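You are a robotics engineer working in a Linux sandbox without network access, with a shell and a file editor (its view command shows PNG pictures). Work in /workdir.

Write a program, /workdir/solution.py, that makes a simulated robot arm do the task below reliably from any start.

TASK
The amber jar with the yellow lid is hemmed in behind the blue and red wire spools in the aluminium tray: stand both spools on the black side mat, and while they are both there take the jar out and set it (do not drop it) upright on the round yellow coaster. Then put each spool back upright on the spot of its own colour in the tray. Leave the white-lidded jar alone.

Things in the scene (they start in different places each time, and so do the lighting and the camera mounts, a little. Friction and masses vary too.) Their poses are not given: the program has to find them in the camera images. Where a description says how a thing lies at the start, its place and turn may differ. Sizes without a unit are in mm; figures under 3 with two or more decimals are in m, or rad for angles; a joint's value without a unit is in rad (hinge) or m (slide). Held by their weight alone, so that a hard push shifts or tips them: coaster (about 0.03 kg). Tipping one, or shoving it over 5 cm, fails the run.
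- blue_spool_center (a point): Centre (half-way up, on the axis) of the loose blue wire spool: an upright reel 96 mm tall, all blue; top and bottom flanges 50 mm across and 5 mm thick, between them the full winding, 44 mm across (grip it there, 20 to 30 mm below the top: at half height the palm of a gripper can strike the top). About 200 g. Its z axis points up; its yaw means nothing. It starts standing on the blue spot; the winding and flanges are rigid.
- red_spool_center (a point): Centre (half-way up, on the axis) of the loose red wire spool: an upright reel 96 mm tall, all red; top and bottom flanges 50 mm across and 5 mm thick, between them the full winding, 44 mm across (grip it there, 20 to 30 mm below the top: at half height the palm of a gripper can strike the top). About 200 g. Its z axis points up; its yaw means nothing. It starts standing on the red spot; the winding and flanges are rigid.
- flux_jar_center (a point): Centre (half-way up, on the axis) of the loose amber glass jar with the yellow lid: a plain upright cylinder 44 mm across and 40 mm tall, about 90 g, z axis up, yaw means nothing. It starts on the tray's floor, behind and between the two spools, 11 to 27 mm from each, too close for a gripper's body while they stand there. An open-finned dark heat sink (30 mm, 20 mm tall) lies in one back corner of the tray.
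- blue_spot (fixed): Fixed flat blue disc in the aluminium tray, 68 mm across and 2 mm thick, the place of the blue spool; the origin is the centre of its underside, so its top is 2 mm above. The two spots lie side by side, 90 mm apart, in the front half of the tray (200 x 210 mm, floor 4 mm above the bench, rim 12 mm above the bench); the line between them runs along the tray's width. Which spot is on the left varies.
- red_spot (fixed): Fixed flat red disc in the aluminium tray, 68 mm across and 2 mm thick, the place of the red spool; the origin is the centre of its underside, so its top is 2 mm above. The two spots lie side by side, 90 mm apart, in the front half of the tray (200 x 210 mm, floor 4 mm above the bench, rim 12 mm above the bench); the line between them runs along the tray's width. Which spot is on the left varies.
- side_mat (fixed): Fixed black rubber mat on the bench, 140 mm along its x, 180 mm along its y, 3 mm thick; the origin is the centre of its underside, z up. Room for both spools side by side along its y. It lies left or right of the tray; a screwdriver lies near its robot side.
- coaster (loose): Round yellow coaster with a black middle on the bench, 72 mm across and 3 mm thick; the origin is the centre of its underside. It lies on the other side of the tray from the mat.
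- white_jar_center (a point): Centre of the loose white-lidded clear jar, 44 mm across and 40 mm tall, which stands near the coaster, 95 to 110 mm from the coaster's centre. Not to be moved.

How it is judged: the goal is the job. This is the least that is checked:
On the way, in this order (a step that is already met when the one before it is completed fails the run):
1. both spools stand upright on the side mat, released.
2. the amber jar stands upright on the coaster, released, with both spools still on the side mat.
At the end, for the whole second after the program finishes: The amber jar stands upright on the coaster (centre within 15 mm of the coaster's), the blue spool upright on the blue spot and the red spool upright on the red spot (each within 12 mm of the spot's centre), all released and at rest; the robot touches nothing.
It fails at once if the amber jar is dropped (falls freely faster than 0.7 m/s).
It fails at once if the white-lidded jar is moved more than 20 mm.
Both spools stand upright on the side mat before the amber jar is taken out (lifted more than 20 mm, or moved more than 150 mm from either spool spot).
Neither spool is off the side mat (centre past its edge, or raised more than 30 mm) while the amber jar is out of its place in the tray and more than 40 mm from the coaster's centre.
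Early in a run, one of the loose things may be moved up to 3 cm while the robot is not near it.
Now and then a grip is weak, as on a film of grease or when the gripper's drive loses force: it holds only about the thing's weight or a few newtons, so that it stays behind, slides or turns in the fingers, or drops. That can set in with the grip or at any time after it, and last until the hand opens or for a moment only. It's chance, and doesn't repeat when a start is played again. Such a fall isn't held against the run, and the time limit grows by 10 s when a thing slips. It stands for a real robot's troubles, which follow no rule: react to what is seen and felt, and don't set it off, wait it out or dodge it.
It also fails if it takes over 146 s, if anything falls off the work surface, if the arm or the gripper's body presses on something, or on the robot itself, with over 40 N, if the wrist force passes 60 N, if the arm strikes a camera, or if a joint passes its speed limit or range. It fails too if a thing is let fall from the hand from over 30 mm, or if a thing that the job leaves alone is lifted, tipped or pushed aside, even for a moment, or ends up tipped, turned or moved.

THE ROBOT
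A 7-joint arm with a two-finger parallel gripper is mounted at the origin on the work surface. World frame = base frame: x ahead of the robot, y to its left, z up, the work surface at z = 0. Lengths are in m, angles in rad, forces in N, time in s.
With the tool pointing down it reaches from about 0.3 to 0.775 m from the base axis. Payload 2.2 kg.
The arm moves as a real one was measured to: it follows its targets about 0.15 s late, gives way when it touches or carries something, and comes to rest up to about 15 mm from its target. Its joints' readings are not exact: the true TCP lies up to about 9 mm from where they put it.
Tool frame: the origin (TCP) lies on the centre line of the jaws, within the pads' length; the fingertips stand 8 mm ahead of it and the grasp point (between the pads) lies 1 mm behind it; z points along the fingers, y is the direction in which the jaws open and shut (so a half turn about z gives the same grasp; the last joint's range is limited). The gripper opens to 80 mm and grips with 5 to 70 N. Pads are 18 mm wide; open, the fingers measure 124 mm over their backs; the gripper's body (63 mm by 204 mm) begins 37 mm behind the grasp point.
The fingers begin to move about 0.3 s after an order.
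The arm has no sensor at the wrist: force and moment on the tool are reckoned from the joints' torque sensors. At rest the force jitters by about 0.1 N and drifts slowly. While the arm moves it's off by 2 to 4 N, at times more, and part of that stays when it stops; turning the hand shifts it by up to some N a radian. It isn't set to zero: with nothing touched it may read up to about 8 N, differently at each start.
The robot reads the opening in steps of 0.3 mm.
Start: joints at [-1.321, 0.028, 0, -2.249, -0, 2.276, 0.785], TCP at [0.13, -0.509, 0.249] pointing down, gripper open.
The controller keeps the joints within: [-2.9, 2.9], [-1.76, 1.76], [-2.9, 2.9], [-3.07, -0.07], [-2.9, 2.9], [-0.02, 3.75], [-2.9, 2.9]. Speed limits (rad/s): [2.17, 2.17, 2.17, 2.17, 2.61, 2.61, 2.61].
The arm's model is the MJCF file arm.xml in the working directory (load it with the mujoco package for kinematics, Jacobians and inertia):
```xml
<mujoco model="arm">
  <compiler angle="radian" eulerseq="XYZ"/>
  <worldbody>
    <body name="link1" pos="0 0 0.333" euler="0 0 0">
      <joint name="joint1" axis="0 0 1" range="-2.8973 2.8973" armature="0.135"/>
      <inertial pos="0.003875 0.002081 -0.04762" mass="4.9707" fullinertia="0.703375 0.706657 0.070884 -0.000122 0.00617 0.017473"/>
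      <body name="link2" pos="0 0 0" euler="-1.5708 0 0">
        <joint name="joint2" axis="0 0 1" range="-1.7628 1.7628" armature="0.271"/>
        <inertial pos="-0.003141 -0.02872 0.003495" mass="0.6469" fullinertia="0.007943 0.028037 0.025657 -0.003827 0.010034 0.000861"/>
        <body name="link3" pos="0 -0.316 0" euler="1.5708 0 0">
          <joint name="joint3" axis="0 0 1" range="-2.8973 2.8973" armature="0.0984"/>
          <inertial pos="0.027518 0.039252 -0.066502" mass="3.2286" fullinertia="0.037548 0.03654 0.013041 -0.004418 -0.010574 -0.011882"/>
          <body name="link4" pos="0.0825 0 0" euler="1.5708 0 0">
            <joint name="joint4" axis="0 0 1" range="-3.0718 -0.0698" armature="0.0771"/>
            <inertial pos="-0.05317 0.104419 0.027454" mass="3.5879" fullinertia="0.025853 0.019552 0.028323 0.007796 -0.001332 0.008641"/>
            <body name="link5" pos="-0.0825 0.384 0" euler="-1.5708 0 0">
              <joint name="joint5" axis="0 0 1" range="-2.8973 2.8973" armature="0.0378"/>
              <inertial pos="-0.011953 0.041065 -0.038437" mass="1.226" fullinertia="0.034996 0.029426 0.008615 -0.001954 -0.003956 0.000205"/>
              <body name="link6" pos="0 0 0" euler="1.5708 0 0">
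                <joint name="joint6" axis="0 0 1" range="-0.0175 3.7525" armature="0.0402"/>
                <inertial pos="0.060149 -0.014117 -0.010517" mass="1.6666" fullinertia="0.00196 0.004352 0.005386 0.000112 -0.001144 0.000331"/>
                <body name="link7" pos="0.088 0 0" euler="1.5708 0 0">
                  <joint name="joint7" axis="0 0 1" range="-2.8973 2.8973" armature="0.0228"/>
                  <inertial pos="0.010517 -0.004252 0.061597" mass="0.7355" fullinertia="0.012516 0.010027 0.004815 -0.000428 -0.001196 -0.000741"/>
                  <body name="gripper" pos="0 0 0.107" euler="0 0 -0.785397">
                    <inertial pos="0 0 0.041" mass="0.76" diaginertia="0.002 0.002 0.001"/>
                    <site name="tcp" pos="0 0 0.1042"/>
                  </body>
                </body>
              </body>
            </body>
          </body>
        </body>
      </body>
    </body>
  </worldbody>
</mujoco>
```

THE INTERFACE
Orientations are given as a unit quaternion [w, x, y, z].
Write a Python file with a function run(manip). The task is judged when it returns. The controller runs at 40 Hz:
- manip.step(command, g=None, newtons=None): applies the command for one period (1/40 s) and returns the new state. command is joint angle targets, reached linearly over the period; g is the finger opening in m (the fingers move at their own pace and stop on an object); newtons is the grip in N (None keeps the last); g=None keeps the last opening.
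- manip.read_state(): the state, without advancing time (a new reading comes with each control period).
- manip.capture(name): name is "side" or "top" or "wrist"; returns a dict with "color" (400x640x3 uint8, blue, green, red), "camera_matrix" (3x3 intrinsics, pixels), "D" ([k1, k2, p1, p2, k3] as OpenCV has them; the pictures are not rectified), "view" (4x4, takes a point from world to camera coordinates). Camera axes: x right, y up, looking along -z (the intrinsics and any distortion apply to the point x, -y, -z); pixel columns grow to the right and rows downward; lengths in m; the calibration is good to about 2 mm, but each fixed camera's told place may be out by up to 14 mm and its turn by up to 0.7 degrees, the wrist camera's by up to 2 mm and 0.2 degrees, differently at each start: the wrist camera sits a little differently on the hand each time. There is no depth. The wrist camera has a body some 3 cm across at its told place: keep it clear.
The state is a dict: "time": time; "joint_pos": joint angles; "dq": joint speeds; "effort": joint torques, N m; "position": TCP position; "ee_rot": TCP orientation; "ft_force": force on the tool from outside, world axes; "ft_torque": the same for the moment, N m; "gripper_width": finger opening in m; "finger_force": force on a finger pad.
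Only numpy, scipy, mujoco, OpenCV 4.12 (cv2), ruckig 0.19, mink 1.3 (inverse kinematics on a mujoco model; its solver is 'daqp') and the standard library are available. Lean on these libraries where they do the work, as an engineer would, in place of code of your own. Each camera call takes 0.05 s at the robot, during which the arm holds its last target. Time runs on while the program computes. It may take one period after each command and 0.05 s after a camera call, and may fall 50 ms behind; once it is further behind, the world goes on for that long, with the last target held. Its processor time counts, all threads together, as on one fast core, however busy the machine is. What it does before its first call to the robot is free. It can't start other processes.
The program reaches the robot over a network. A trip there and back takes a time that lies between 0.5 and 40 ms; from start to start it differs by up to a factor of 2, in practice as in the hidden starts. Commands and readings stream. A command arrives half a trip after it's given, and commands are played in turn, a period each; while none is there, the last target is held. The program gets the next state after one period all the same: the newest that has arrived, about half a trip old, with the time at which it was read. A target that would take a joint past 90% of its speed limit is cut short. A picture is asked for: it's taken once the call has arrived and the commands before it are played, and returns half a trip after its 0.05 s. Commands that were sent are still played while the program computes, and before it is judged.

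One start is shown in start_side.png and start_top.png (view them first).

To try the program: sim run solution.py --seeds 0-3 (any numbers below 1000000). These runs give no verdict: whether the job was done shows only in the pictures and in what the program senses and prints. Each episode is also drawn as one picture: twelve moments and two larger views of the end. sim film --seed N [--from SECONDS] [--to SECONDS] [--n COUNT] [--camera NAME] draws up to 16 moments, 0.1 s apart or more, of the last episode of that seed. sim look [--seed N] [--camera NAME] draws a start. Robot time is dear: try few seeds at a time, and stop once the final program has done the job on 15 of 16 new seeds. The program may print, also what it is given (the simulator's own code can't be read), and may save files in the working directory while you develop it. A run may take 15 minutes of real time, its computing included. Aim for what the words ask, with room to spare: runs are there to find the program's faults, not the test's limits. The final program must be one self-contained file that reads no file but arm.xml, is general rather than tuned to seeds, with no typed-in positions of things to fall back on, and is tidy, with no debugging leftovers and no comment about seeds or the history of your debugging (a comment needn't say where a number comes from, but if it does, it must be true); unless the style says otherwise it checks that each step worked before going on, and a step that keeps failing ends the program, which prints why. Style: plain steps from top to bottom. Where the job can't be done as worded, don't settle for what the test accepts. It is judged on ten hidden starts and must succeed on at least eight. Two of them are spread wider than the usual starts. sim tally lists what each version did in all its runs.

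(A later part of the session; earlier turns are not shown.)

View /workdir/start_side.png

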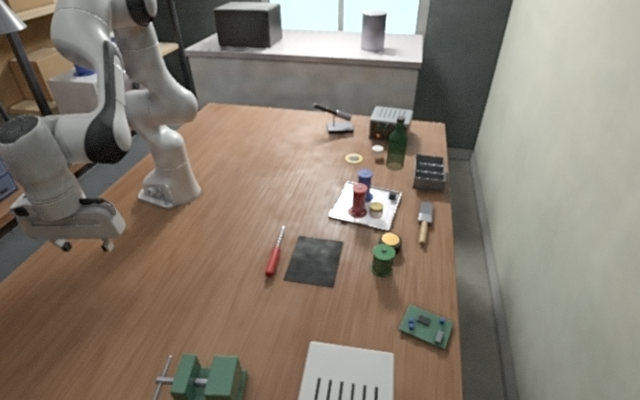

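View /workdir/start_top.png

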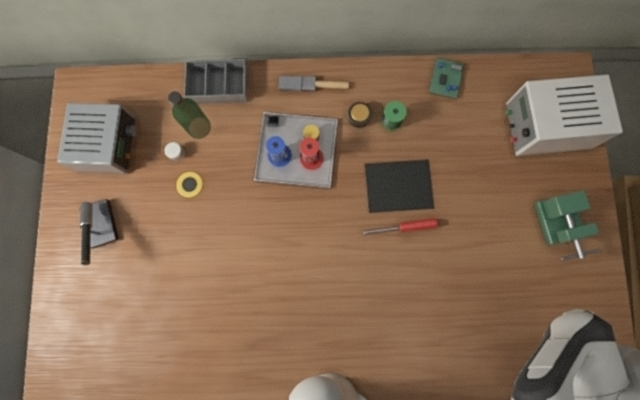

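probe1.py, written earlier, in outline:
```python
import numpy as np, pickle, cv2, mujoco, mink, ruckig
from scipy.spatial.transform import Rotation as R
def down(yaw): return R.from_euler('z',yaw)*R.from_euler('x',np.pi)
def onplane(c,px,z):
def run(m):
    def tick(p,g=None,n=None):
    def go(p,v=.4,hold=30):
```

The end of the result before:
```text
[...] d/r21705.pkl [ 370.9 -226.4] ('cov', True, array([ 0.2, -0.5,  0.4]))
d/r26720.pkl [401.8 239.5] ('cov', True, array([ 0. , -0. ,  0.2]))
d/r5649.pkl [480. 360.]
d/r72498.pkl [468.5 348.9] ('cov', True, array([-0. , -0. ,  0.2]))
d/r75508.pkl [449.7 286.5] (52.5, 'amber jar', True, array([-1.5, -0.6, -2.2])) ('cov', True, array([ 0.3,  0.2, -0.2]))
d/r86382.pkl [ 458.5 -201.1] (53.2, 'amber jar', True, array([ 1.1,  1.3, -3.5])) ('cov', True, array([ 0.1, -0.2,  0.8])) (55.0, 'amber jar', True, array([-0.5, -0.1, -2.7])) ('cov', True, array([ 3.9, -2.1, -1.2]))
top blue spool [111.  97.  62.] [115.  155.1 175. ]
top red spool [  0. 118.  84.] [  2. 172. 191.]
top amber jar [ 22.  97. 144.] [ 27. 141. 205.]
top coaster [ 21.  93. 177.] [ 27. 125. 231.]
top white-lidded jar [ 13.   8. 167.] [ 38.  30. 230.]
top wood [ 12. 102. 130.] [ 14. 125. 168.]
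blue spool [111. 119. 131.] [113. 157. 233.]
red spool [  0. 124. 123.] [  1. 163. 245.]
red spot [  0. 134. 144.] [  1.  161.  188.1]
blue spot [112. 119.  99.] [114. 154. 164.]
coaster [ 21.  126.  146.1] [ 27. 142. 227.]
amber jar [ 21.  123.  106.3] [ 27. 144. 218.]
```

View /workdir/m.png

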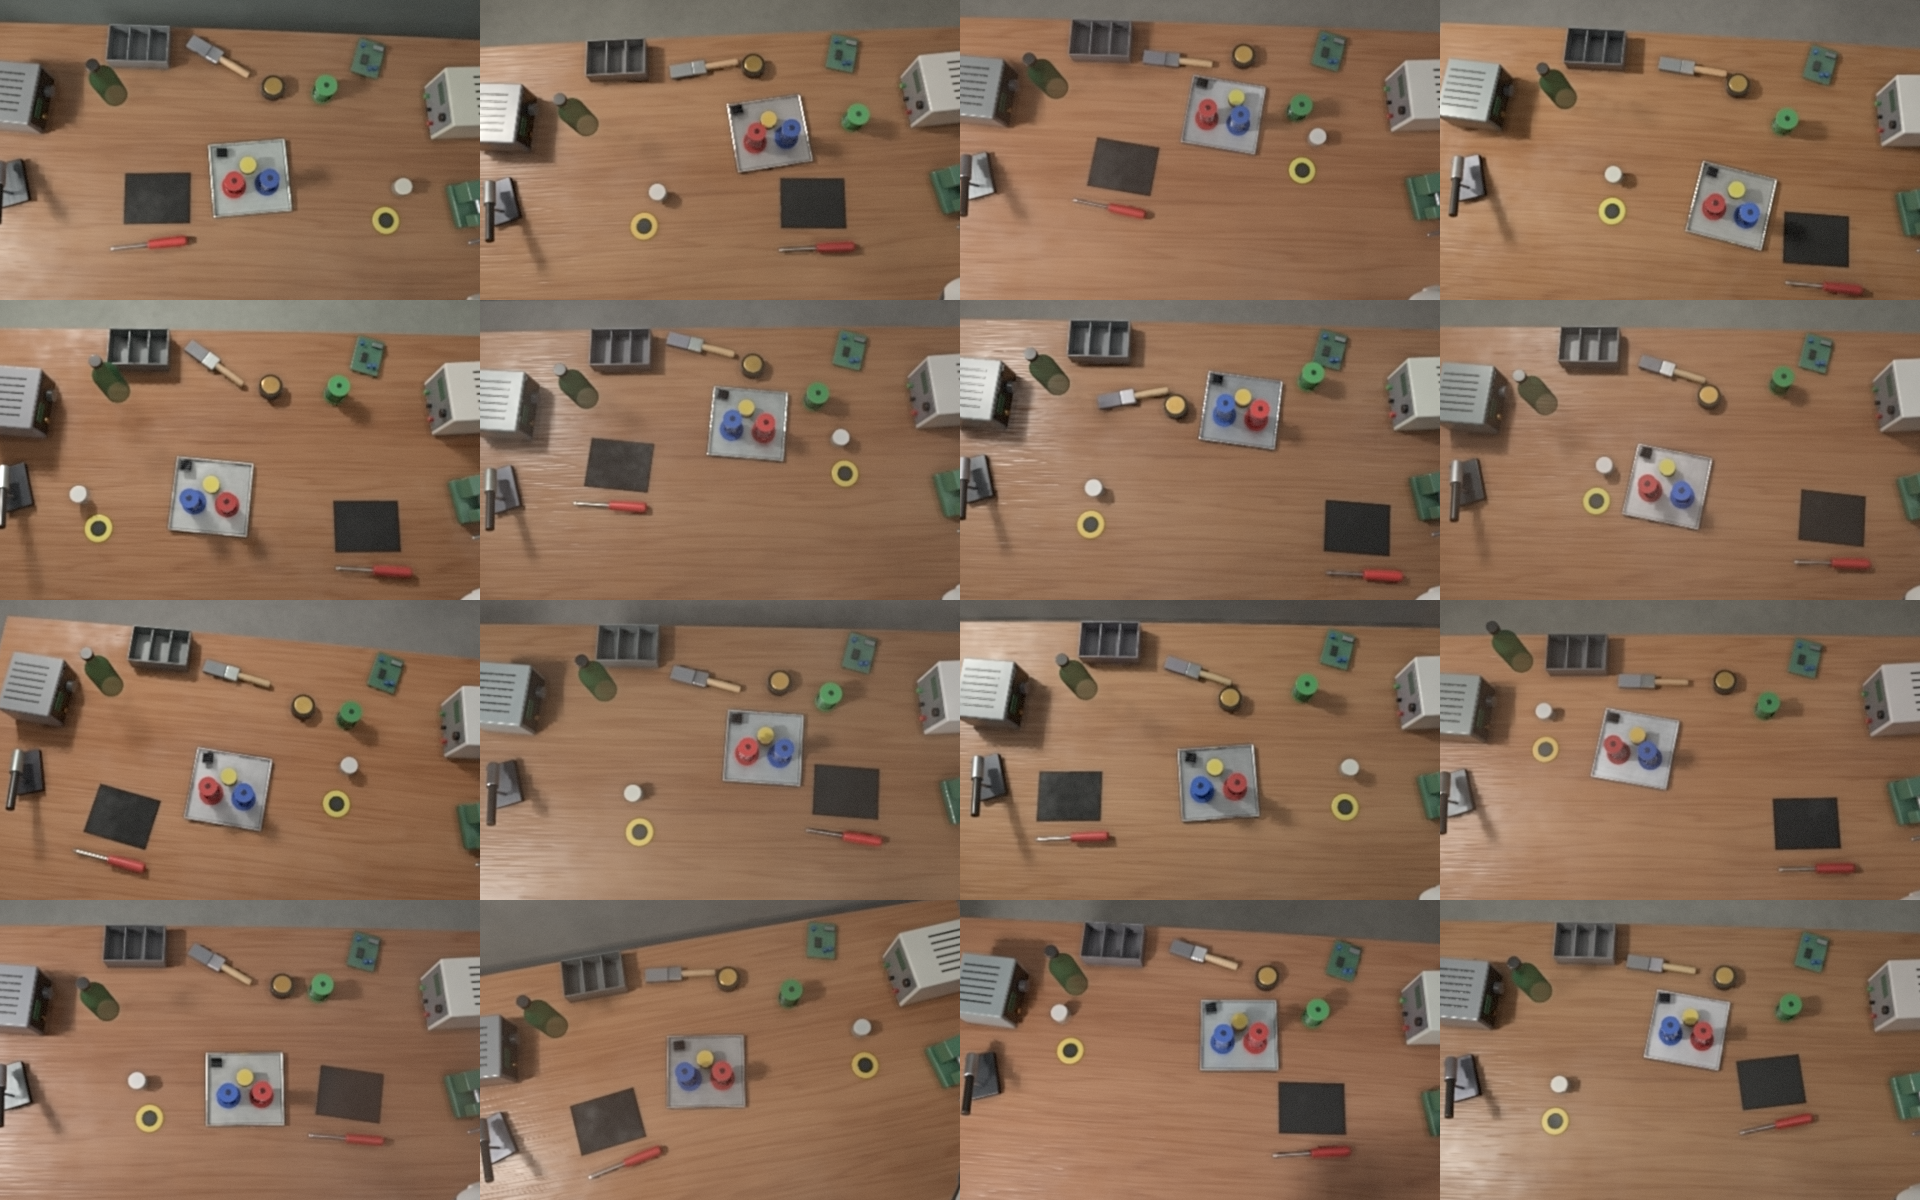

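```bash
cd /workdir; cat > off4.py <<'E'
import cv2,numpy as np,pickle,glob
for l in open('looks.txt'):
    im=cv2.imread(l.split()[1]);h=cv2.cvtColor(im,cv2.COLOR_BGR2HSV)
    w=np.percentile(h[290:360,100:480].reshape(-1,3),[2,50,98],axis=0)
    m=((h[...,0]>w[1,0]+4)&(h[...,0]<37)&(h[...,1]>65)&(h[...,2]>110)).astype('u1');n,lab,st,c=cv2.connectedComponentsWithStats(m)
    print(w[:,0],np.median(im[290:360,100:480].reshape(-1,3),0),[(c[k].astype(int).tolist(),np.median(h[lab==k],0).astype(int).tolist()) for k in range(1,n) if st[k,4]>100])
for f in glob.glob('d/r*.pkl'):
    L,P,E=pickle.load(open(f,'rb'));print([np.median(cv2.cvtColor(p[2]['color'],cv2.COLOR_BGR2HSV).reshape(-1,3),0) for p in P[:2]])
l,p=pickle.load(open('d/p1.pkl','rb'));c=p[0][2]
cv2.imwrite('m.png',cv2.resize(np.vstack([c['top']['color'],c['side']['color']]),None,fx=2,fy=2))
E
python off4.py
```

View /workdir/m.png

```text
[13. 13. 14.] [ 84. 112. 147.] [([342, 115], [20, 124, 148]), ([317, 195], [26, 108, 195]), ([455, 250], [24, 117, 173])]
[13. 13. 14.] [ 79. 108. 144.] [([342, 93], [19, 129, 136]), ([358, 148], [21, 119, 190]), ([233, 255], [21, 121, 197])]
[12. 12. 13.] [ 85. 112. 152.] [([353, 83], [19, 125, 163]), ([345, 127], [28, 108, 180]), ([411, 199], [25, 117, 173])]
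[13. 14. 14.] [ 75. 107. 145.] [([367, 113], [19, 127, 153]), ([366, 219], [28, 107, 190]), ([241, 240], [26, 115, 200])]
[10. 13. 13.] [ 72.  99. 137.] [([406, 113], [23, 97, 127]), ([340, 115], [18, 125, 174]), ([281, 214], [26, 107, 207]), ([168, 258], [25, 116, 198])]
[12. 13. 13.] [ 78. 103. 137.] [([342, 93], [19, 118, 153]), ([336, 137], [24, 108, 191]), ([434, 203], [23, 117, 176])]
[12. 13. 13.] [ 80. 105. 139.] [([353, 126], [23, 113, 199]), ([284, 134], [19, 115, 203]), ([200, 253], [22, 113, 202])]
[12. 13. 13.] [ 76. 102. 138.] [([413, 101], [22, 91, 121]), ([338, 124], [19, 119, 191]), ([297, 197], [26, 103, 195]), ([225, 230], [24, 108, 189])]
[12. 13. 13.] [ 73. 102. 142.] [([372, 134], [20, 121, 176]), ([298, 206], [26, 106, 192]), ([405, 233], [24, 119, 180])]
[12. 13. 14.] [ 93. 118. 151.] [([369, 110], [18, 120, 166]), ([355, 164], [23, 113, 163]), ([229, 261], [22, 110, 200])]
[13. 13. 14.] [ 77. 105. 139.] [([324, 107], [18, 83, 167]), ([413, 111], [22, 98, 122]), ([339, 126], [19, 124, 158]), ([324, 196], [26, 109, 192]), ([454, 236], [24, 118, 169])]
[11. 13. 13.] [ 81. 109. 146.] [([354, 109], [19, 128, 138]), ([267, 164], [21, 114, 183]), ([175, 178], [20, 105, 197])]
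[11. 12. 12.] [ 84. 108. 146.] [([351, 114], [18, 123, 157]), ([314, 207], [24, 112, 197]), ([218, 247], [23, 115, 204])]
[12. 12. 13.] [ 85. 113. 152.] [([317, 106], [18, 123, 162]), ([294, 187], [21, 116, 177]), ([454, 194], [21, 128, 168])]
[11. 11. 12.] [ 94. 120. 164.] [([331, 91], [16, 76, 197]), ([376, 105], [19, 124, 162]), ([349, 150], [23, 118, 145]), ([180, 180], [22, 121, 196])]
[13. 13. 14.] [ 83. 110. 144.] [([308, 97], [18, 85, 178]), ([354, 105], [19, 120, 159]), ([320, 145], [24, 118, 178]), ([184, 250], [23, 101, 201])]
[array([ 14., 110., 132.]), array([ 12., 114., 180.])]
[array([ 12., 112., 130.]), array([ 10., 112., 190.])]
[array([ 13., 110., 133.]), array([ 12., 110., 188.])]
[array([ 14., 101., 128.]), array([ 12., 108., 168.])]
[array([ 12.,  98., 132.]), array([ 12.,  98., 162.])]
[array([ 13., 105., 131.]), array([ 11., 101., 148.])]
[array([ 14.,  99., 128.]), array([ 12.,  94., 160.])]
```

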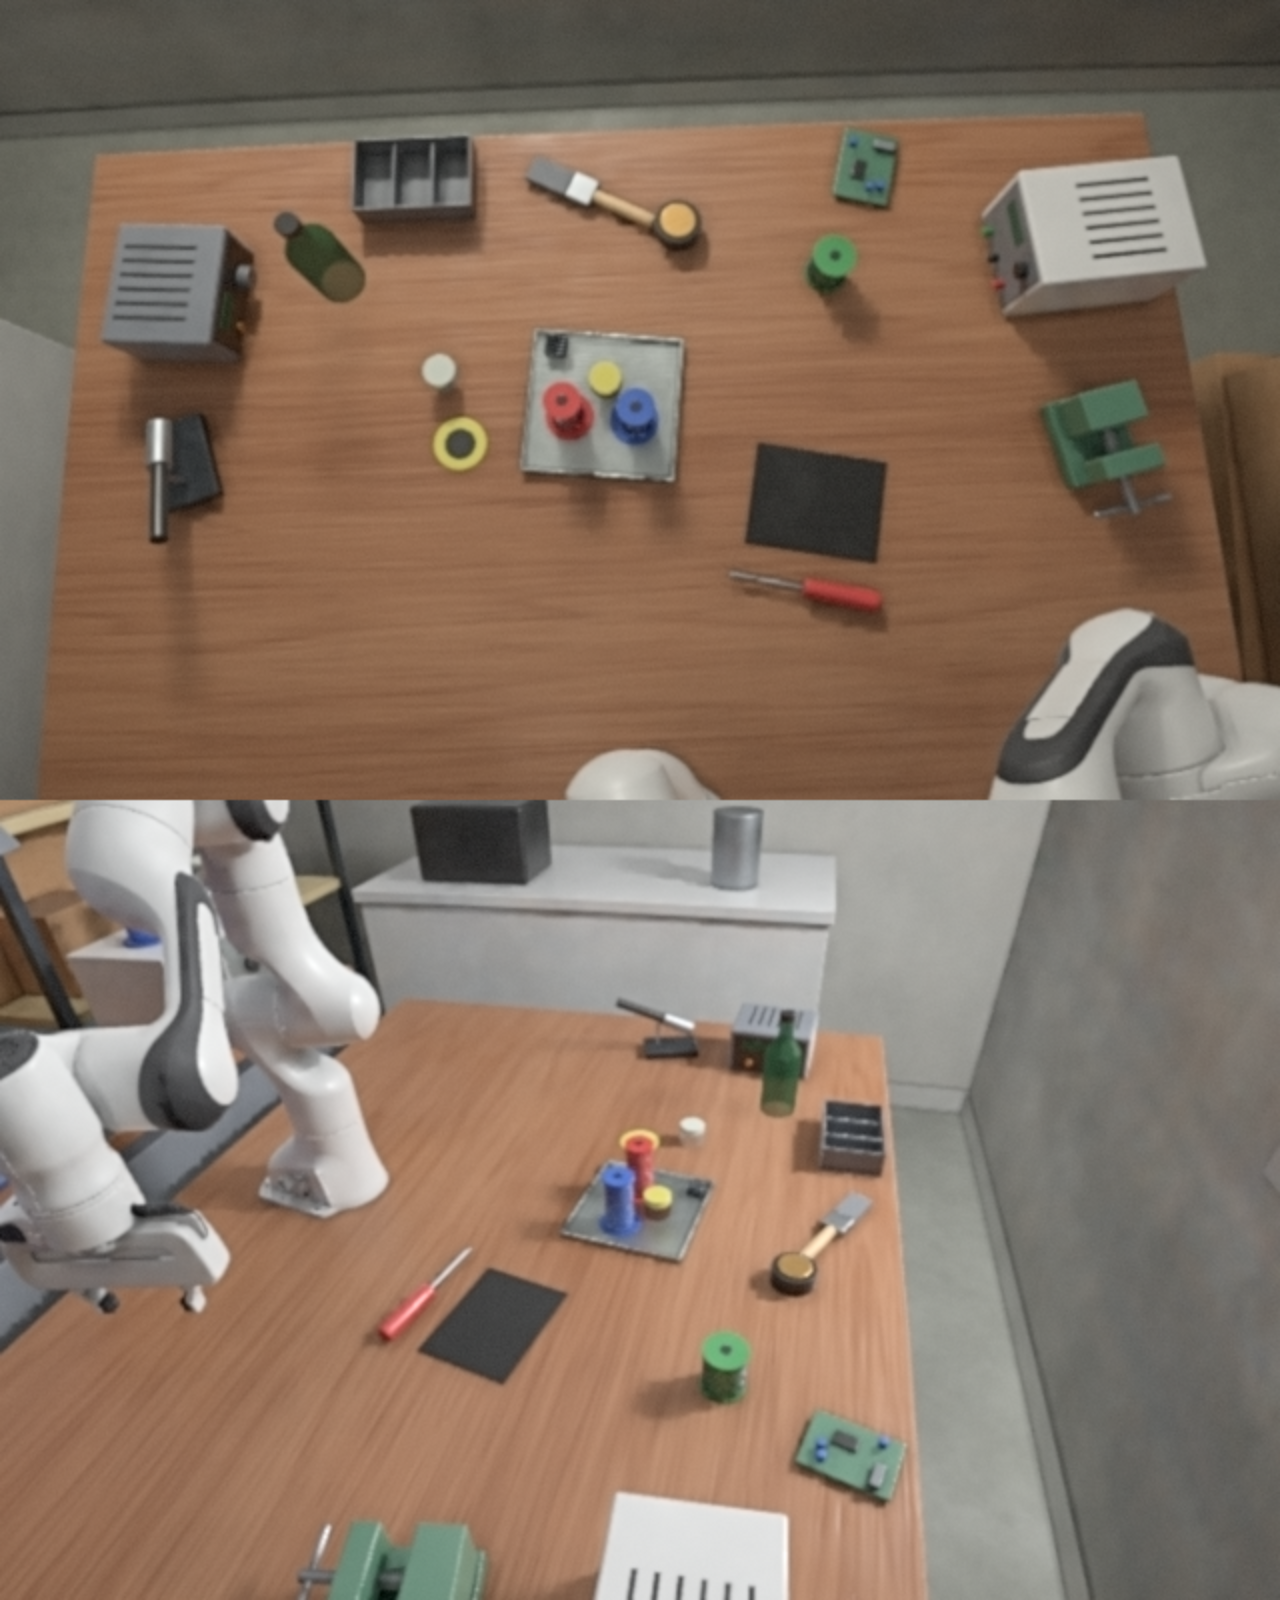

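```bash
cd /workdir; cat > off5.py <<'E'
import cv2,numpy as np,pickle
from probe1 import onplane
l,p=pickle.load(open('d/p1.pkl','rb'));c=p[0][2];h=cv2.cvtColor(c['top']['color'],cv2.COLOR_BGR2HSV)
for n,a,b in (('blue',(636,408),(618,1172)),('green',(835,256),(726,1350)),('bottle',(287,223),(788,1013)),('tin',(678,219),(794,1266)),('iron',(158,538),(619,1003)),('iron2',(158,422),(692,1026))):
    a=np.array(a)/2;b=(np.array(b)-[0,800])/2
    z=min(np.arange(0,.3,.002),key=lambda z:np.linalg.norm(onplane(c['top'],a,z)-onplane(c['side'],b,z)));print(n,onplane(c['top'],a,z),onplane(c['side'],b,z))
for n,(x,y) in dict(green=(845,262),green2=(828,280),bottle=(315,255),bottleb=(343,280),pcb=(880,175),vise=(1110,405)).items(): print(n,h[y//2,x//2],onplane(c['top'],(x/2,y/2),0))
print(onplane(c['top'],[(811/2,128),(858/2,128)],.07),onplane(c['top'],[(522,204)],0))
E
python off5.py
```

```text
blue [[0.49393427 0.00978372 0.082     ]] [[0.50205694 0.01431722 0.082     ]]
green [[ 0.7062905  -0.27487077  0.038     ]] [[ 0.71145138 -0.27217752  0.038     ]]
bottle [[0.72699984 0.43371917 0.184     ]] [[0.73375129 0.43581166 0.184     ]]
tin [[ 0.78667841 -0.06101205  0.002     ]] [[ 0.78971299 -0.06092359  0.002     ]]
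iron [[0.3499594  0.61892962 0.096     ]] [[0.35647033 0.62338834 0.096     ]]
iron2 [[0.51264004 0.6663543  0.032     ]] [[0.51741129 0.66897779 0.032     ]]
green [ 63 104 149] [[ 0.71084961 -0.29726192  0.        ]]
green2 [ 47 113  52] [[ 0.68476275 -0.27051569  0.        ]]
bottle [39 95 62] [[0.75759575 0.46914975 0.        ]]
bottleb [ 19 100  94] [[0.71707776 0.42648556 0.        ]]
pcb [ 74  77 116] [[ 0.8436815  -0.36114544  0.        ]]
vise [ 69  74 111] [[ 0.48589302 -0.64807356  0.        ]]
[[ 0.69567145 -0.23495281  0.07      ]
 [ 0.69292261 -0.29854909  0.07      ]] [[ 0.48572684 -0.55475497  0.        ]]
```

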